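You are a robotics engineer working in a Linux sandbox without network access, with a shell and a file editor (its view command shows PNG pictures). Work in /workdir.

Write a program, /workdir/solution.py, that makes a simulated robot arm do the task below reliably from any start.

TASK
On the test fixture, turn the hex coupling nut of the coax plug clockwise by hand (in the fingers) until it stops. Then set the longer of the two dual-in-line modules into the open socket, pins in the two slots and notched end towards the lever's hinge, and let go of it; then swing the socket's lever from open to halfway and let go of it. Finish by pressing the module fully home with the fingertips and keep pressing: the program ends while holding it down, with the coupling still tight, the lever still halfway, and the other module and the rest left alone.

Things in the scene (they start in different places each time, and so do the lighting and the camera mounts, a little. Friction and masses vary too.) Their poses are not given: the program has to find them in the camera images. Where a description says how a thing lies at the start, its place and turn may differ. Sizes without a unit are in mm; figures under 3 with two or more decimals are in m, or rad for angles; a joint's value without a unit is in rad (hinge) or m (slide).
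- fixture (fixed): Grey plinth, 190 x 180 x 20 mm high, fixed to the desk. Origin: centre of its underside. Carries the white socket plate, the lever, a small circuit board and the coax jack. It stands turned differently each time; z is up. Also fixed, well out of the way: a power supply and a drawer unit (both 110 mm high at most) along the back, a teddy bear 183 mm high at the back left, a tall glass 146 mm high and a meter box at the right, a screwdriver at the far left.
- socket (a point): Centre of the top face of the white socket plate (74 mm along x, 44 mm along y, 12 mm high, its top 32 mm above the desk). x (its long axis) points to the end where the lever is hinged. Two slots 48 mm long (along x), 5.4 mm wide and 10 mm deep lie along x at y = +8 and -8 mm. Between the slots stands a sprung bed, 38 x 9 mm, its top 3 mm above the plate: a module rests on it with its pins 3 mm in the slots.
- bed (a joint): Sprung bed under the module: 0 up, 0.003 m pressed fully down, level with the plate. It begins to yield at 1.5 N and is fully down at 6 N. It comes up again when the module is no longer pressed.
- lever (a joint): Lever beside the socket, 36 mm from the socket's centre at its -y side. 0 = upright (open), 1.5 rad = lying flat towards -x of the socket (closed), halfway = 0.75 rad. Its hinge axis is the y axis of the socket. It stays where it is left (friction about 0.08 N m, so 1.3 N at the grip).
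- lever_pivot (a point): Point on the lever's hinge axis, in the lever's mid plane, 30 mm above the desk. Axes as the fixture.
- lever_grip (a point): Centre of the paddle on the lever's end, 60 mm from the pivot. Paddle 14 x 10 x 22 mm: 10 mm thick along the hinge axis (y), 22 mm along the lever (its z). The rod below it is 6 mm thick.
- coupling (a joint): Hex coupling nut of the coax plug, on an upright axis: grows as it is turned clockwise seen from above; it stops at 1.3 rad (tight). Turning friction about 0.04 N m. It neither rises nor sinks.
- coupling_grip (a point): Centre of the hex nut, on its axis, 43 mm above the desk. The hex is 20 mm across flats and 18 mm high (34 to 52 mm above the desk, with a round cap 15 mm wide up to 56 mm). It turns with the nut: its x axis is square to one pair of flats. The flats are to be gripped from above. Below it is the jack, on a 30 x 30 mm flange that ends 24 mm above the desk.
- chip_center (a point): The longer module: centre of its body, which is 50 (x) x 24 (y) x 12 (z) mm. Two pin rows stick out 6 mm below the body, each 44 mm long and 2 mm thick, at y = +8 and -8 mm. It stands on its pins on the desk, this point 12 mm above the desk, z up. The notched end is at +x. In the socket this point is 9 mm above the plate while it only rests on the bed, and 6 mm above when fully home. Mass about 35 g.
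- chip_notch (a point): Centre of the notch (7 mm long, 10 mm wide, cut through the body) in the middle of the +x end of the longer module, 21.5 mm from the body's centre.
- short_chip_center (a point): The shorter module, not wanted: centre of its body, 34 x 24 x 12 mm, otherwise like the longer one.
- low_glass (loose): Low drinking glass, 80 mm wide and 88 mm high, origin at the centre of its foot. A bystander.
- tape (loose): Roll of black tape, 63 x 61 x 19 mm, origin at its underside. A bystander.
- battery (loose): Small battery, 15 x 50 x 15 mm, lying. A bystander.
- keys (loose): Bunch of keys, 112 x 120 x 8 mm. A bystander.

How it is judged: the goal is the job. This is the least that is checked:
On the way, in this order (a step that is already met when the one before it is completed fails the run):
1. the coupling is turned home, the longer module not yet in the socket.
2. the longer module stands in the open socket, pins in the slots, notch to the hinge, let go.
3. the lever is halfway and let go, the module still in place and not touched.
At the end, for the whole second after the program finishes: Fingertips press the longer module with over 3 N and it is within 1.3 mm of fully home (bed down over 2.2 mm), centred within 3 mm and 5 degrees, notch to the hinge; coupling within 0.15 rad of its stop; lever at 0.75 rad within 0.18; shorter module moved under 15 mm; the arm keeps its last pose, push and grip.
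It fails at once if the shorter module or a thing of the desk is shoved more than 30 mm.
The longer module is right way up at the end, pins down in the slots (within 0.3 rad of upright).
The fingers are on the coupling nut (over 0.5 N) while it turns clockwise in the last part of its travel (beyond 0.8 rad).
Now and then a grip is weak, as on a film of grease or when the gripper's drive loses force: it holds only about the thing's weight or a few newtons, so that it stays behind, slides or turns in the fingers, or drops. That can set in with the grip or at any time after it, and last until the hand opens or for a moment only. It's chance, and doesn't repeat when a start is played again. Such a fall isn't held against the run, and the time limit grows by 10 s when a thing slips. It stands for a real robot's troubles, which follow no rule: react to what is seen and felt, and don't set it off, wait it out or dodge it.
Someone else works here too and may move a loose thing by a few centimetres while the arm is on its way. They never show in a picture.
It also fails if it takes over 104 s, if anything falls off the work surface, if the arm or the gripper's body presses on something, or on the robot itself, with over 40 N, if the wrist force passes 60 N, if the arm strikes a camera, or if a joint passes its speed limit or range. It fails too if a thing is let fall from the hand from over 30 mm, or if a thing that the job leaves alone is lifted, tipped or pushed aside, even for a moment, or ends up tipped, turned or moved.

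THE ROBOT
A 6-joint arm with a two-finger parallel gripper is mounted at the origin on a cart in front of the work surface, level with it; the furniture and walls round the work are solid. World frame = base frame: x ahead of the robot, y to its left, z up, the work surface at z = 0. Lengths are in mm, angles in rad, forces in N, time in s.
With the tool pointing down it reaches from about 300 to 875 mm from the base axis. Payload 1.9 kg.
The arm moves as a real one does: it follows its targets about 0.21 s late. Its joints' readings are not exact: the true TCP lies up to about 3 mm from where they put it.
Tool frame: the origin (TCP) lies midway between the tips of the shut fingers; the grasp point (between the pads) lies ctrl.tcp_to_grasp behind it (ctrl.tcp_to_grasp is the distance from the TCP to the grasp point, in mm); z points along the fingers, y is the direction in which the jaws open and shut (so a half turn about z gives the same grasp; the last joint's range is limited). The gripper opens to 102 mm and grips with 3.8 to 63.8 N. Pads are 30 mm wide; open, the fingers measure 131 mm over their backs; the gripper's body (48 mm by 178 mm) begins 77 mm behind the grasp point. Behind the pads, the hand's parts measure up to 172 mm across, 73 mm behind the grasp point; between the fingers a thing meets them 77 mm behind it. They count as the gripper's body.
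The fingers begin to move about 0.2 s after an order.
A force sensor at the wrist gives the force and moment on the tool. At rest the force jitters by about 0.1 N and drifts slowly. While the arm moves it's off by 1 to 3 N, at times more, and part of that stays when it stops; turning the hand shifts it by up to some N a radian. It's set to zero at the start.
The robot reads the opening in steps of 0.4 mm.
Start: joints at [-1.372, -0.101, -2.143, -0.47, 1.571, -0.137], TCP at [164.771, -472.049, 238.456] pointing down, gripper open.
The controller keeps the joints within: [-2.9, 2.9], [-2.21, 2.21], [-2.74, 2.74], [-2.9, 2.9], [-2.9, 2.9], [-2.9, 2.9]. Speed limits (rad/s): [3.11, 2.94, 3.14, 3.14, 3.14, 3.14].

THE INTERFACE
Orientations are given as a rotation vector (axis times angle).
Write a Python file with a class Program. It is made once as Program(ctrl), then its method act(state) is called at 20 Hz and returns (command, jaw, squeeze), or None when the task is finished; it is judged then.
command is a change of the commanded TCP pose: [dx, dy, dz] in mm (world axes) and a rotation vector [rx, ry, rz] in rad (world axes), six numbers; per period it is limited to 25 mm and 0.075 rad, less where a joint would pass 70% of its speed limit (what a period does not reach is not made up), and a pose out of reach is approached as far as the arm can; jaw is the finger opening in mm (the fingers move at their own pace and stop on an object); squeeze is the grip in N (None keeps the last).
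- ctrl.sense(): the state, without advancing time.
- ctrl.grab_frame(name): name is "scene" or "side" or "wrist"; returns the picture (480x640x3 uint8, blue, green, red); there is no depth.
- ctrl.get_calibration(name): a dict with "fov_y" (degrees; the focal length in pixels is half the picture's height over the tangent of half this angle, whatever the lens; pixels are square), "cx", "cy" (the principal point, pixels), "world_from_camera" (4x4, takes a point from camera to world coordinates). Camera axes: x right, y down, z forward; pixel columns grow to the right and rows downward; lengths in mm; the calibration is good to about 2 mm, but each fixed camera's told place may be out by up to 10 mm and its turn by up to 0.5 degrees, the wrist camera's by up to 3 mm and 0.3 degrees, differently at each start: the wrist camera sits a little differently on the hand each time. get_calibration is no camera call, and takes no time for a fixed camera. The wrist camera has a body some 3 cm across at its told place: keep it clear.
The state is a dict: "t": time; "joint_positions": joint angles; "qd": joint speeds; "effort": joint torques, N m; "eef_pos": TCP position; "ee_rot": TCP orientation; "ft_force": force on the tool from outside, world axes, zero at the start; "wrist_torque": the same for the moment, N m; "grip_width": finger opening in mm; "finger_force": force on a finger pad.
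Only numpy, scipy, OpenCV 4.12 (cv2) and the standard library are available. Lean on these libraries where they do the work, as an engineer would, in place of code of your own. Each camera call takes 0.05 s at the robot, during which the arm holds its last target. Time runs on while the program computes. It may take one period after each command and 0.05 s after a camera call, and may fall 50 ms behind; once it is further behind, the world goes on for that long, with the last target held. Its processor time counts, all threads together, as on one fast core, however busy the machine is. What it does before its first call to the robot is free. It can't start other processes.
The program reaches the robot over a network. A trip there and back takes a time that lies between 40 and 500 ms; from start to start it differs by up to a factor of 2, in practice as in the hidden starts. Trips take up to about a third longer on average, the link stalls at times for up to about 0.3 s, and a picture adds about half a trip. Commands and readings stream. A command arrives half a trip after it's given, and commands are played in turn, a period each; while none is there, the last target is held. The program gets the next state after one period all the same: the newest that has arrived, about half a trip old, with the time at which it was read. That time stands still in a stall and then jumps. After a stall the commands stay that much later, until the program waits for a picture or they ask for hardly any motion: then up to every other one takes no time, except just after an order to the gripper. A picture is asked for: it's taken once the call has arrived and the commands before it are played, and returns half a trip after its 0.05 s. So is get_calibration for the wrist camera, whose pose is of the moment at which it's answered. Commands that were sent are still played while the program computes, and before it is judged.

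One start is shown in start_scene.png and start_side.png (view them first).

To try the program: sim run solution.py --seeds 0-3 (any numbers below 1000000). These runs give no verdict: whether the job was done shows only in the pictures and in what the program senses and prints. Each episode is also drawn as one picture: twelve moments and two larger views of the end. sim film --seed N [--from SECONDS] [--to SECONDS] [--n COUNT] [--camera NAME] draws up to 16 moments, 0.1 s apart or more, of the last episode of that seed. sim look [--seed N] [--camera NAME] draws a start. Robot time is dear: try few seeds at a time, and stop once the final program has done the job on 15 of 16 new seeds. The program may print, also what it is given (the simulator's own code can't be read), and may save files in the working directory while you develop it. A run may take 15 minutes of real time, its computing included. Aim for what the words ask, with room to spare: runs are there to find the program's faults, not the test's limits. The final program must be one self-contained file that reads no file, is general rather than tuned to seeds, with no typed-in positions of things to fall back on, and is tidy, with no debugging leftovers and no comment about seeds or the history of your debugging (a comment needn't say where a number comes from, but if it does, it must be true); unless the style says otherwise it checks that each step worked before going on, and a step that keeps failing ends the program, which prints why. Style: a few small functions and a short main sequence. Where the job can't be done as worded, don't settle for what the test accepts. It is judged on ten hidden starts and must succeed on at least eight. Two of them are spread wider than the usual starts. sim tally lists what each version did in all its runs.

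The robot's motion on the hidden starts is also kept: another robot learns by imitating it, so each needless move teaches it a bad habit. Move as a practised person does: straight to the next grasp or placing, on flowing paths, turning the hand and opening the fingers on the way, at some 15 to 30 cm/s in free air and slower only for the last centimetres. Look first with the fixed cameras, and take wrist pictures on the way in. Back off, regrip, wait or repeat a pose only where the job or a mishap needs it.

View /workdir/start_scene.png

View /workdir/start_side.png

```bash
cd /workdir; ls -la; sim --help; sim run --help; sim look --help; sim film --help; nproc; python3 -V
```

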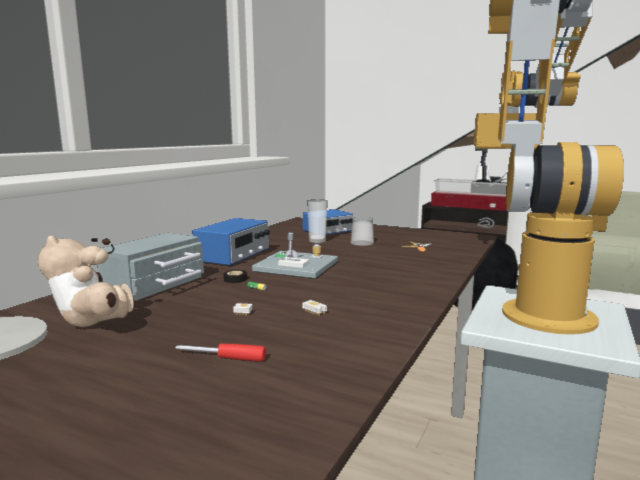

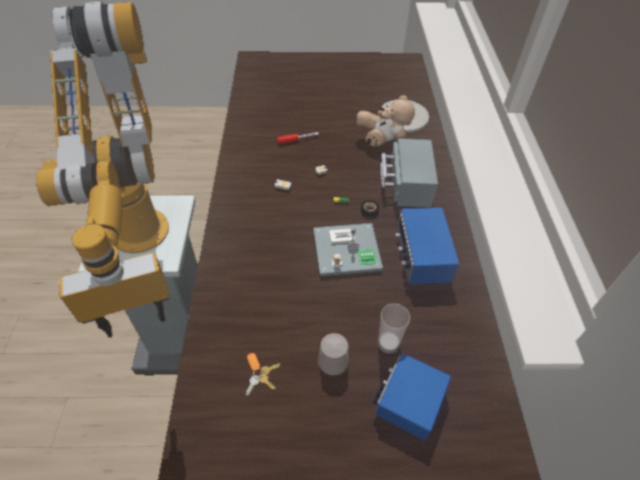

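```text
total 676
drwxr-xr-x  3 agent agent   4096 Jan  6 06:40 .
drwxr-xr-x 23 root  root    4096 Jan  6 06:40 ..
drwxr-xr-x  2 agent agent   4096 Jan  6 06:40 pics
-rw-r--r--  1 agent agent 288874 Jan  1  1970 start_scene.png
-rw-r--r--  1 agent agent 385118 Jan  1  1970 start_side.png
usage: sim [-h] {run,look,film,tally} ...

positional arguments:
  {run,look,film,tally}

options:
  -h, --help            show this help message and exit
usage: sim run [-h] [--seeds SEEDS] [--film] program

positional arguments:
  program

options:
  -h, --help     show this help message and exit
  --seeds SEEDS
  --film
usage: sim look [-h] [--seed SEED] [--camera CAMERA]

options:
  -h, --help       show this help message and exit
  --seed SEED
  --camera CAMERA
usage: sim film [-h] [--seed SEED] [--from START] [--to STOP] [--n N]
                [--camera CAMERA]

options:
  -h, --help       show this help message and exit
  --seed SEED
  --from START
  --to STOP
  --n N
  --camera CAMERA
4
Python 3.13.15
```

```bash
cd /workdir; for s in 0 1; do sim look --seed $s; done; sim look --seed 0 --camera wrist; ls -la pics; sim tally
```

```text
picture: /workdir/pics/look_1.png
picture: /workdir/pics/look_2.png
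picture: /workdir/pics/look_3.png
total 872
drwxr-xr-x 2 agent agent   4096 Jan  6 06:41 .
drwxr-xr-x 3 agent agent   4096 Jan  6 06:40 ..
-rw-r--r-- 1 agent agent 269130 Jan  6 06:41 look_1.png
-rw-r--r-- 1 agent agent 276082 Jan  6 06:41 look_2.png
-rw-r--r-- 1 agent agent 334188 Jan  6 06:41 look_3.png
no runs yet
```

View /workdir/pics/look_1.png

View /workdir/pics/look_3.png

```bash
cd /workdir; mkdir -p dev data; cat > dev/snap.py <<'E'
import numpy as np, cv2, pickle, time
class Program:
    def __init__(s, ctrl):
        s.c=ctrl
    def act(s, st):
        c=s.c
        d={'st':st}
        for n in ['scene','side','wrist']:
            d[n]=c.grab_frame(n); d[n+'_cal']=c.get_calibration(n)
            print(n,d[n+'_cal'],c.sense()['t'])
        print(st, c.tcp_to_grasp, [a for a in dir(c) if a[0]!='_'])
        pickle.dump(d,open('/workdir/data/snap_%d.pkl'%int(time.time()*1000),'wb'))
        return None
E
sim run dev/snap.py --seeds 0-1; ls data
```

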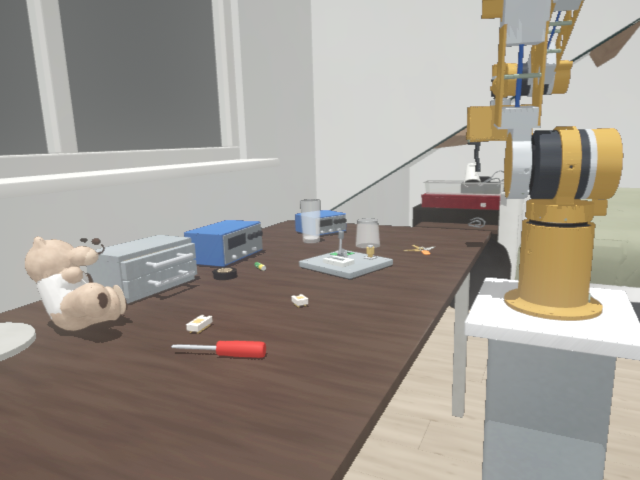

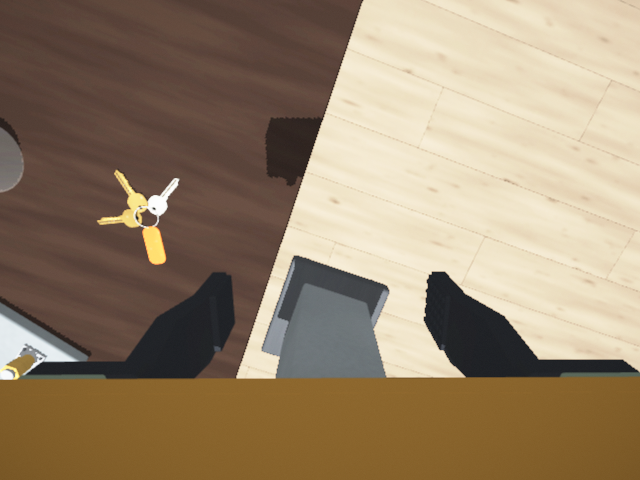

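```text
seed 0: ran (2.08 s)
  peaks (forces smoothed over 0.04 s; joint_speed as a share of its limit): {'wrist_N': 0.02, 'joint_speed': 0.0}
  printed:
    scene {'fov_y': 53.53288948433163, 'cx': 324.31568978525786, 'cy': 240.55235404095546, 'world_from_camera': array([[-9.06901387e-01, -6.95421123e-02,  4.15564399e-01,
             1.66414054e+01],
           [-4.20650074e-01,  2.05975563e-01, -8.83531314e-01,
             1.04140121e+03],
           [-2.41534773e-02, -9.76082969e-01, -2.16052419e-01,
             3.51788115e+02],
           [ 0.00000000e+00,  0.00000000e+00,  0.00000000e+00,
             1.00000000e+00]])} 0.1667
    side {'fov_y': 52.8383716683518, 'cx': 321.66909176010574, 'cy': 231.44579366238642, 'world_from_camera': array([[ 9.98723746e-01, -4.80283811e-02,  1.56254290e-02,
             5.42734730e+02],
           [-4.68611063e-02, -7.65782879e-01,  6.41389599e-01,
            -9.94109576e+02],
           [-1.88392182e-02, -6.41303248e-01, -7.67056209e-01,
             1.16487235e+03],
           [ 0.00000000e+00,  0.00000000e+00,  0.00000000e+00,
             1.00000000e+00]])} 0.3917
    wrist {'fov_y': 69.28369048357524, 'cx': 325.01613600012234, 'cy': 238.93141576482546, 'world_from_camera': array([[-9.44638054e-01, -3.15592525e-01, -8.97791983e-02,
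             1.90884144e+02],
           [-3.28114219e-01,  9.08650468e-01,  2.58254498e-01,
            -5.46786955e+02],
           [ 7.47213448e-05,  2.73414858e-01, -9.61896205e-01,
             4.08472871e+02],
           [ 0.00000000e+00,  0.00000000e+00,  0.00000000e+00,
             1.00000000e+00]])} 0.7333
    {'t': 0.0, 'joint_positions': array([-1.37200113, -0.10089949, -2.14262914, -0.46979055,  1.57079985,
           -0.13700307]), 'qd': array([ 1.15215756e-03, -5.58594817e-04, -1.59745140e-03, -1.18559836e-04,
           -1.47896065e-03, -8.57060505e-05]), 'effort': array([ 4.70782845e-03, -1.57130732e+01,  2.11477338e+01, -4.50984201e+00,
           -7.02089520e-04,  2.39434731e-03]), 'eef_pos': array([ 164.73518847, -471.87540889,  238.11392153]), 'ee_rot': array([-2.56079130e+00,  1.81852059e+00,  1.30378750e-03]), 'ft_force': array([0., 0., 0.]), 'wrist_torque': array([-5.30276971e-05, -7.46116640e-04,  4.51333715e-04]), 'finger_force': 0.0, 'grip_width': 101.802} 11.5 ['IKError', 'get_calibration', 'grab_frame', 'sense', 'tcp_to_grasp']
seed 1: ran (2.06 s)
  peaks (forces smoothed over 0.04 s; joint_speed as a share of its limit): {'wrist_N': 0.02, 'joint_speed': 0.0}
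  printed:
    scene {'fov_y': 53.53288948433163, 'cx': 324.31568978525786, 'cy': 240.55235404095546, 'world_from_camera': array([[-8.93185091e-01, -9.41005609e-02,  4.39733417e-01,
             3.45429691e+01],
           [-4.49652079e-01,  1.99457247e-01, -8.70649077e-01,
             1.06095444e+03],
           [-5.77945037e-03, -9.75377820e-01, -2.20464752e-01,
             3.50626415e+02],
           [ 0.00000000e+00,  0.00000000e+00,  0.00000000e+00,
             1.00000000e+00]])} 0.1667
    side {'fov_y': 52.8383716683518, 'cx': 321.66909176010574, 'cy': 231.44579366238642, 'world_from_camera': array([[ 9.99710411e-01, -2.30753330e-02,  6.82804601e-03,
             5.60428627e+02],
           [-2.23409132e-02, -7.84522553e-01,  6.19697707e-01,
            -9.89533774e+02],
           [-8.94297483e-03, -6.19670794e-01, -7.84810888e-01,
             1.18855561e+03],
           [ 0.00000000e+00,  0.00000000e+00,  0.00000000e+00,
             1.00000000e+00]])} 0.375
    wrist {'fov_y': 69.28369048357524, 'cx': 325.01613600012234, 'cy': 238.93141576482546, 'world_from_camera': array([[-9.44638070e-01, -3.15592454e-01, -8.97792809e-02,
             1.90885414e+02],
           [-3.28114173e-01,  9.08650512e-01,  2.58254401e-01,
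            -5.46786586e+02],
           [ 7.48492729e-05,  2.73414794e-01, -9.61896224e-01,
             4.08470109e+02],
           [ 0.00000000e+00,  0.00000000e+00,  0.00000000e+00,
             1.00000000e+00]])} 0.7083
    {'t': 0.0, 'joint_positions': array([-1.37199962, -0.1008981 , -2.14263125, -0.46979206,  1.57080028,
           -0.13699908]), 'qd': array([-0.00018513,  0.0003841 , -0.00131223,  0.0006058 ,  0.0022423 ,
            0.00160165]), 'effort': array([ 6.03092954e-03, -1.57210740e+01,  2.11507536e+01, -4.50893591e+00,
            6.04013915e-03,  5.63558312e-03]), 'eef_pos': array([ 164.73589084, -471.87459613,  238.11243693]), 'ee_rot': array([-2.56078769e+00,  1.81852280e+00,  1.30560250e-03]), 'ft_force': array([0., 0., 0.]), 'wrist_torque': array([0.00864792, 0.00576494, 0.00325863]), 'finger_force': 0.0, 'grip_width': 101.802} 11.5 ['IKError', 'get_calibration', 'grab_frame', 'sense', 'tcp_to_grasp']
2 run
snap_1799217692540.pkl
snap_1799217692795.pkl
```

```bash
cd /workdir; sed -i '/print/d' dev/snap.py; sim run dev/snap.py --seeds 2-11 | tail -1
cat > dev/com.py <<'E'
import numpy as np, cv2, pickle, glob
from scipy.spatial.transform import Rotation as Rot
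def proj(cal,P):
    T=cal['world_from_camera']; f=240/np.tan(np.radians(cal['fov_y'])/2)
    q=(np.asarray(P,float)-T[:3,3])@T[:3,:3]
    return q[...,:2]/q[...,2:]*f+[cal['cx'],cal['cy']]
def ortho(img,cal,x0,x1,y0,y1,z,res):
    X,Y=np.meshgrid(np.arange(x0,x1,res),np.arange(y1,y0,-res))
    uv=proj(cal,np.stack([X,Y,0*X+z],-1)).astype('f4')
    return cv2.remap(img,uv[...,0],uv[...,1],cv2.INTER_CUBIC)
def tile(ims,n):
    while len(ims)%n: ims.append(ims[0]*0)
    return np.vstack([np.hstack(ims[i:i+n]) for i in range(0,len(ims),n)])
E
cat > dev/v1.py <<'E'
from com import *
D=[pickle.load(open(f,'rb')) for f in sorted(glob.glob('data/snap*'))]
cv2.imwrite('pics/a.png',tile([ortho(d['side'],d['side_cal'],250,900,-400,500,10,1.4) for d in D],4))
E
python3 dev/v1.py
```

View /workdir/pics/a.png

```text
10 run
```

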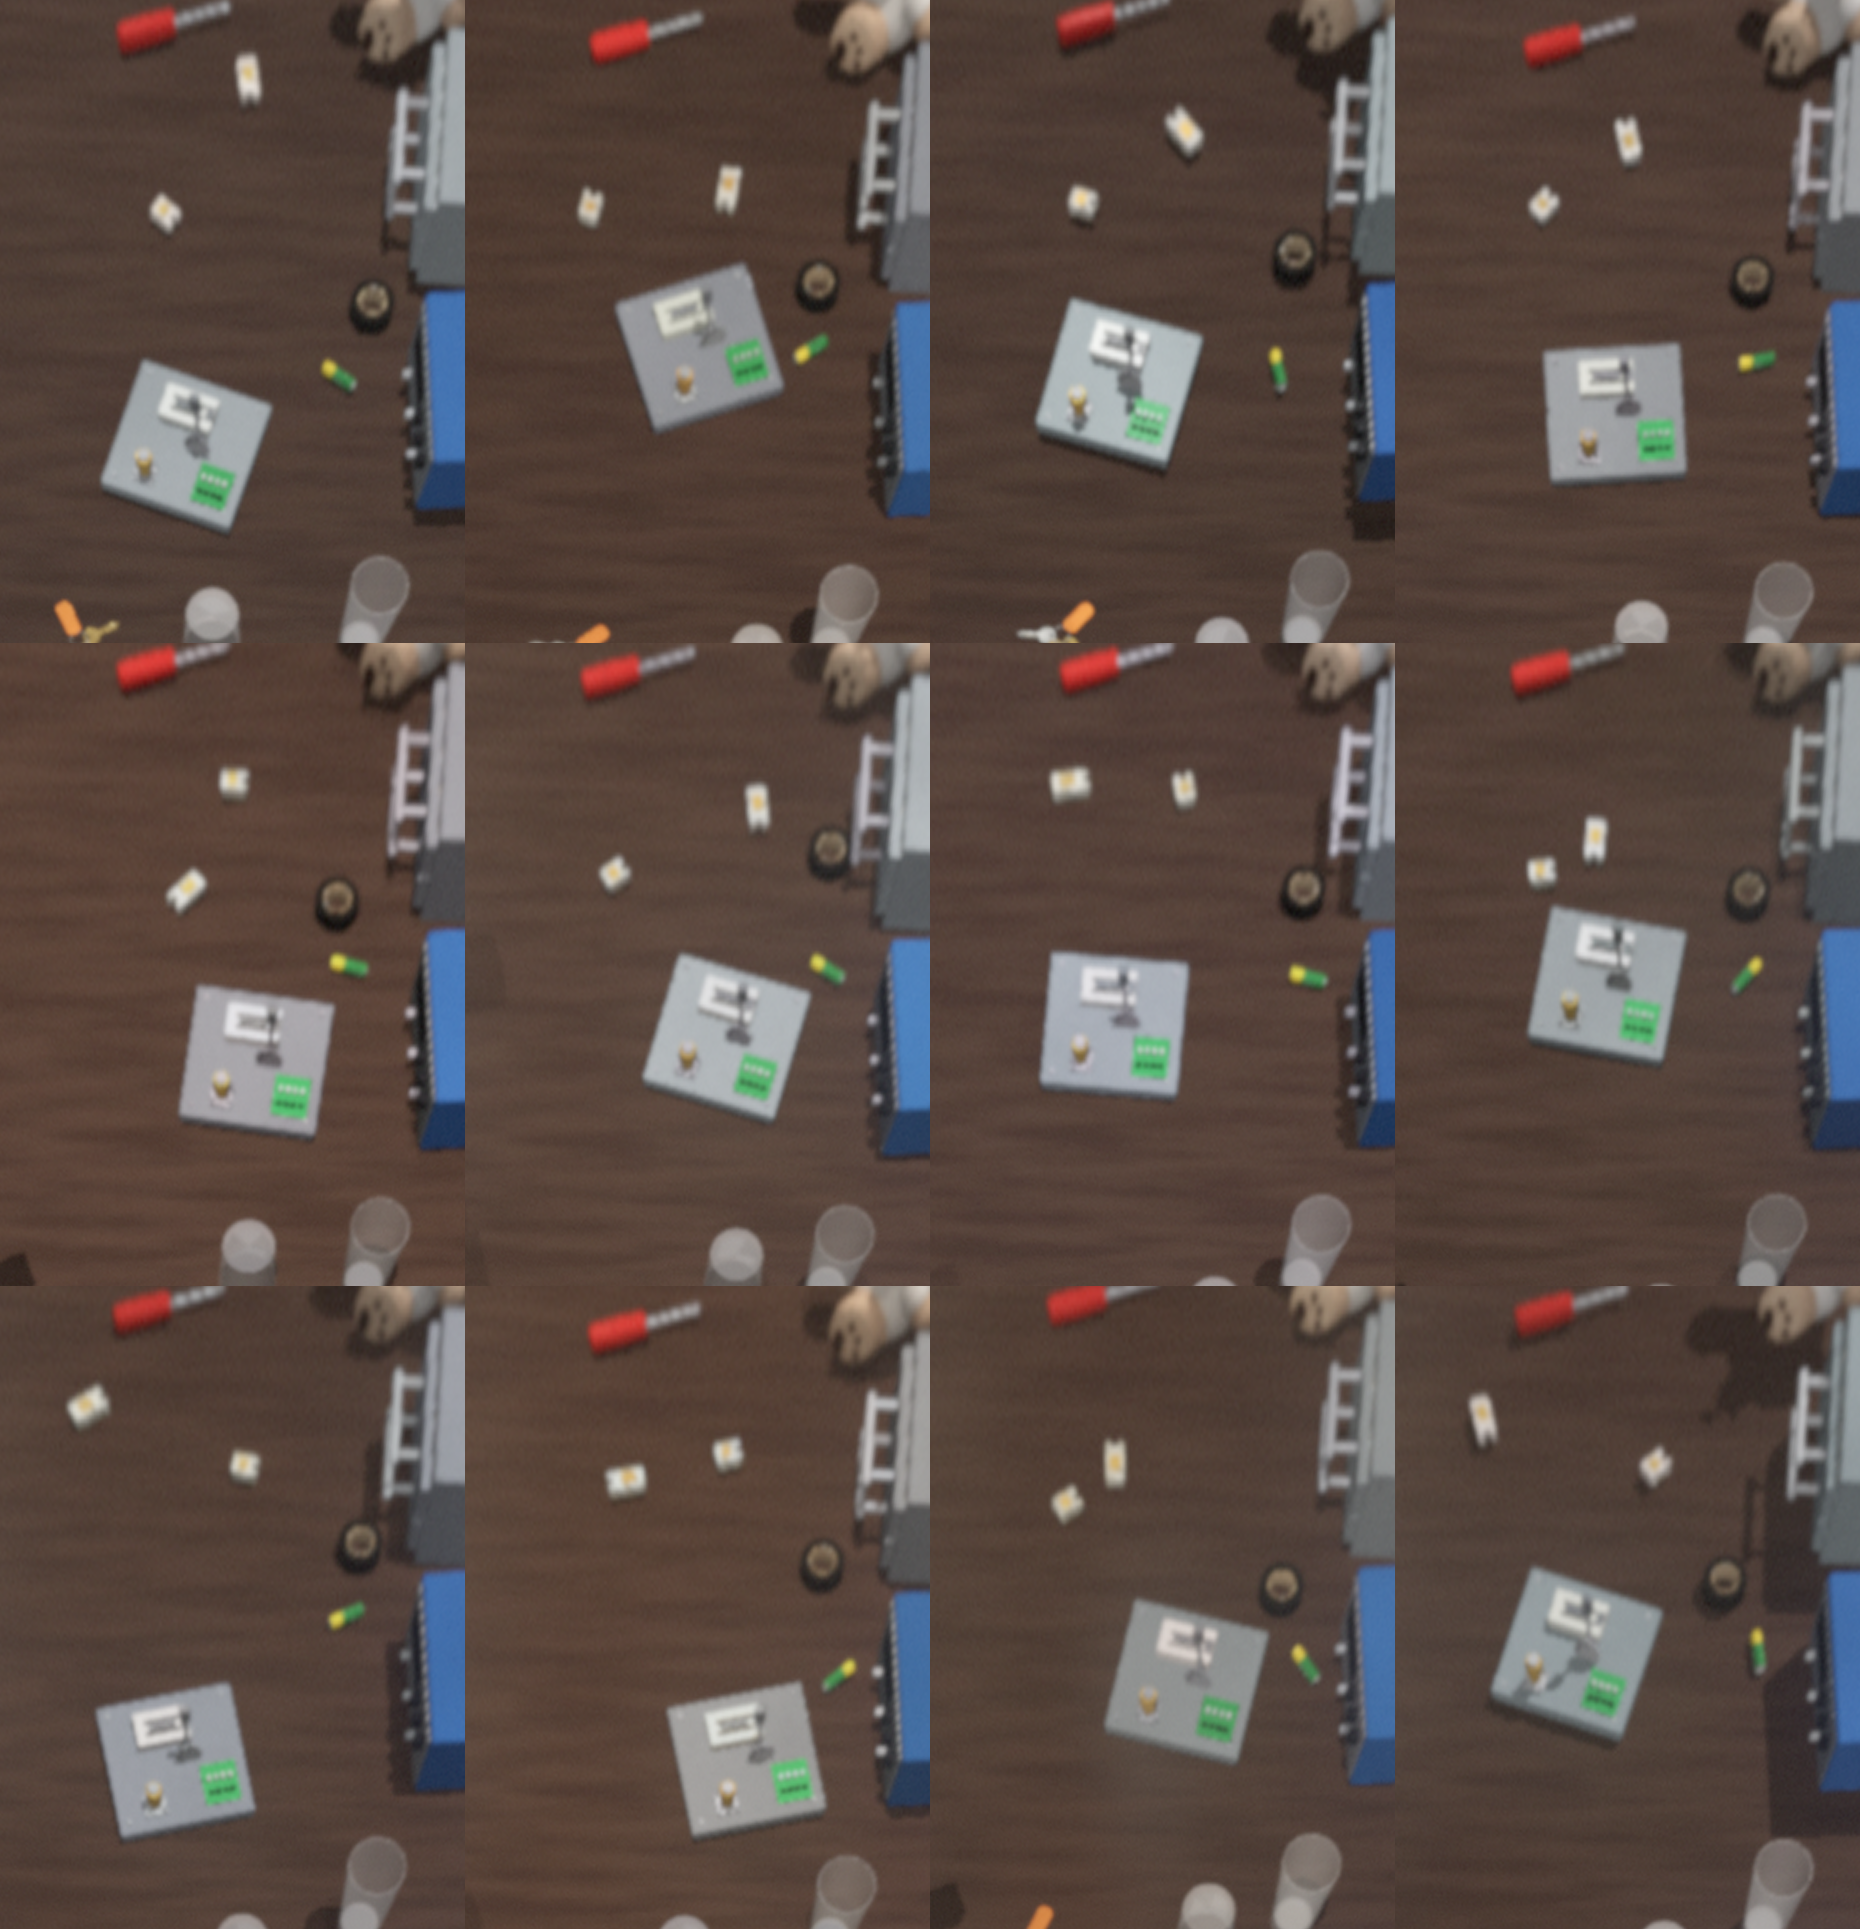

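```bash
cd /workdir; cat > dev/survey.py <<'E'
import numpy as np, cv2, pickle, time
from scipy.spatial.transform import Rotation as Rot
def down(y): return Rot.from_euler('z',y)*Rot.from_euler('x',np.pi)
class Program:
    def __init__(s, ctrl):
        s.c=ctrl; st=ctrl.sense(); s.p=st['eef_pos'].copy(); s.R=Rot.from_rotvec(st['ee_rot']); s.g=s.main(); s.out=[]; s.log=[]; s.jaw=102
    def act(s, st):
        s.st=st; s.log.append((st,s.p.copy())); return next(s.g,None)
    def go(s,p,yaw,jaw,v=250,hold=10):
        p=np.array(p,float); d=p-s.p; r=(down(yaw)*s.R.inv()).as_rotvec()
        n=int(max(np.linalg.norm(d)/v*1.5,np.linalg.norm(r)*1.1,.3)*20)+1
        u=np.linspace(0,1,n+1); u=np.diff(u*u*(3-2*u))
        for k in u:
            s.p=s.p+d*k
            yield np.r_[d*k,r*k],jaw,20
        s.R=down(yaw)
        for i in range(hold): yield np.zeros(6),jaw,20
    def snap(s,n='wrist'):
        t0=s.st['t'];im=s.c.grab_frame(n); st=s.c.sense(); cal=s.c.get_calibration(n)
        print(t0,st['t'],s.c.sense()['t'],s.p,st['eef_pos'].round(2),st['grip_width'],st['ft_force'].round(2),st['joint_positions'].round(2))
        s.out.append(dict(im=im,st=st,cal=cal))
    def main(s):
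        s.snap()
        a=-0.35
        yield from s.go([470,-130,170],a,102); s.snap()
        yield from s.go([452,-165,85],a,50); s.snap()
        yield from s.go([510,-75,115],a,24); s.snap()
        yield from s.go([510,-75,125],a+1.57,0); s.snap()
        yield from s.go([597,385,120],1.7,60); s.snap()
        yield from s.go([597,385,45],1.7,60); s.snap()
        yield from s.go([260,650,280],2.0,24); s.snap('scene')
        yield from s.go([260,650,280],0.45,0); s.snap('scene')
        pickle.dump((s.out,s.log),open('/workdir/data/survey.pkl','wb'))
E
sim run dev/survey.py --seeds 0
cat > dev/v2.py <<'E'
from com import *
o,l=pickle.load(open('data/survey.pkl','rb'))
cv2.imwrite('pics/a.png',tile([d['im'] for d in o],3))
E
python3 dev/v2.py
```

View /workdir/pics/a.png

```text
seed 0: ran (22.14 s)
  peaks (forces smoothed over 0.04 s; joint_speed as a share of its limit): {'wrist_N': 1.25, 'joint_speed': 0.42}
  printed:
    0.0 0.1667 0.2833 [ 164.73518847 -471.87540889  238.11392153] [ 164.74 -471.88  238.12] 101.802 [0.09 0.04 0.04] [-1.37 -0.1  -2.14 -0.47  1.57 -0.14]
    3.5833 3.8083 3.9333 [ 470. -130.  170.] [ 469.94 -130.42  170.47] 101.802 [-1.24 -0.27 -0.34] [-0.41 -0.01 -2.28 -0.71  1.57 -0.06]
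    5.0417 5.2667 5.3917 [ 452. -165.   85.] [ 452.56 -165.04   86.26] 50.179 [-0.82 -0.51  0.07] [-0.49  0.23 -2.37 -1.03  1.57 -0.14]
    6.5917 6.825 6.95 [510. -75. 115.] [509.8  -75.81 115.32] 23.826 [-0.9  -0.19  0.02] [-0.28  0.21 -2.25 -0.9   1.57  0.07]
    9.1917 9.4333 9.5833 [510. -75. 125.] [510.05 -74.92 125.27] 0.361 [-1.1  -1.97  0.02] [-0.28  0.18 -2.25 -0.86  1.57 -1.5 ]
    12.9333 13.1667 13.2917 [597. 385. 120.] [597.09 384.6  120.46] 59.926 [-0.64 -2.15  0.21] [ 0.48  0.62 -1.59 -0.64  1.57 -1.22]
    14.2417 14.475 14.5833 [597. 385.  45.] [597.37 385.06  46.47] 59.926 [-0.69 -2.24  0.16] [ 0.48  0.76 -1.61 -0.8   1.57 -1.22]
    18.0333 18.3083 18.3083 [260. 650. 280.] [260.24 649.68 280.25] 23.826 [-0.21 -2.46  0.21] [ 1.09  0.4  -1.44 -0.27  1.57 -0.91]
    20.55 20.7833 20.7833 [260. 650. 280.] [260.05 649.85 280.34] 0.361 [-1.28 -1.14 -0.08] [ 1.09  0.4  -1.44 -0.27  1.57  0.64]
seed 0 drawn, picture: /workdir/pics/film_13_0.png
1 run
```

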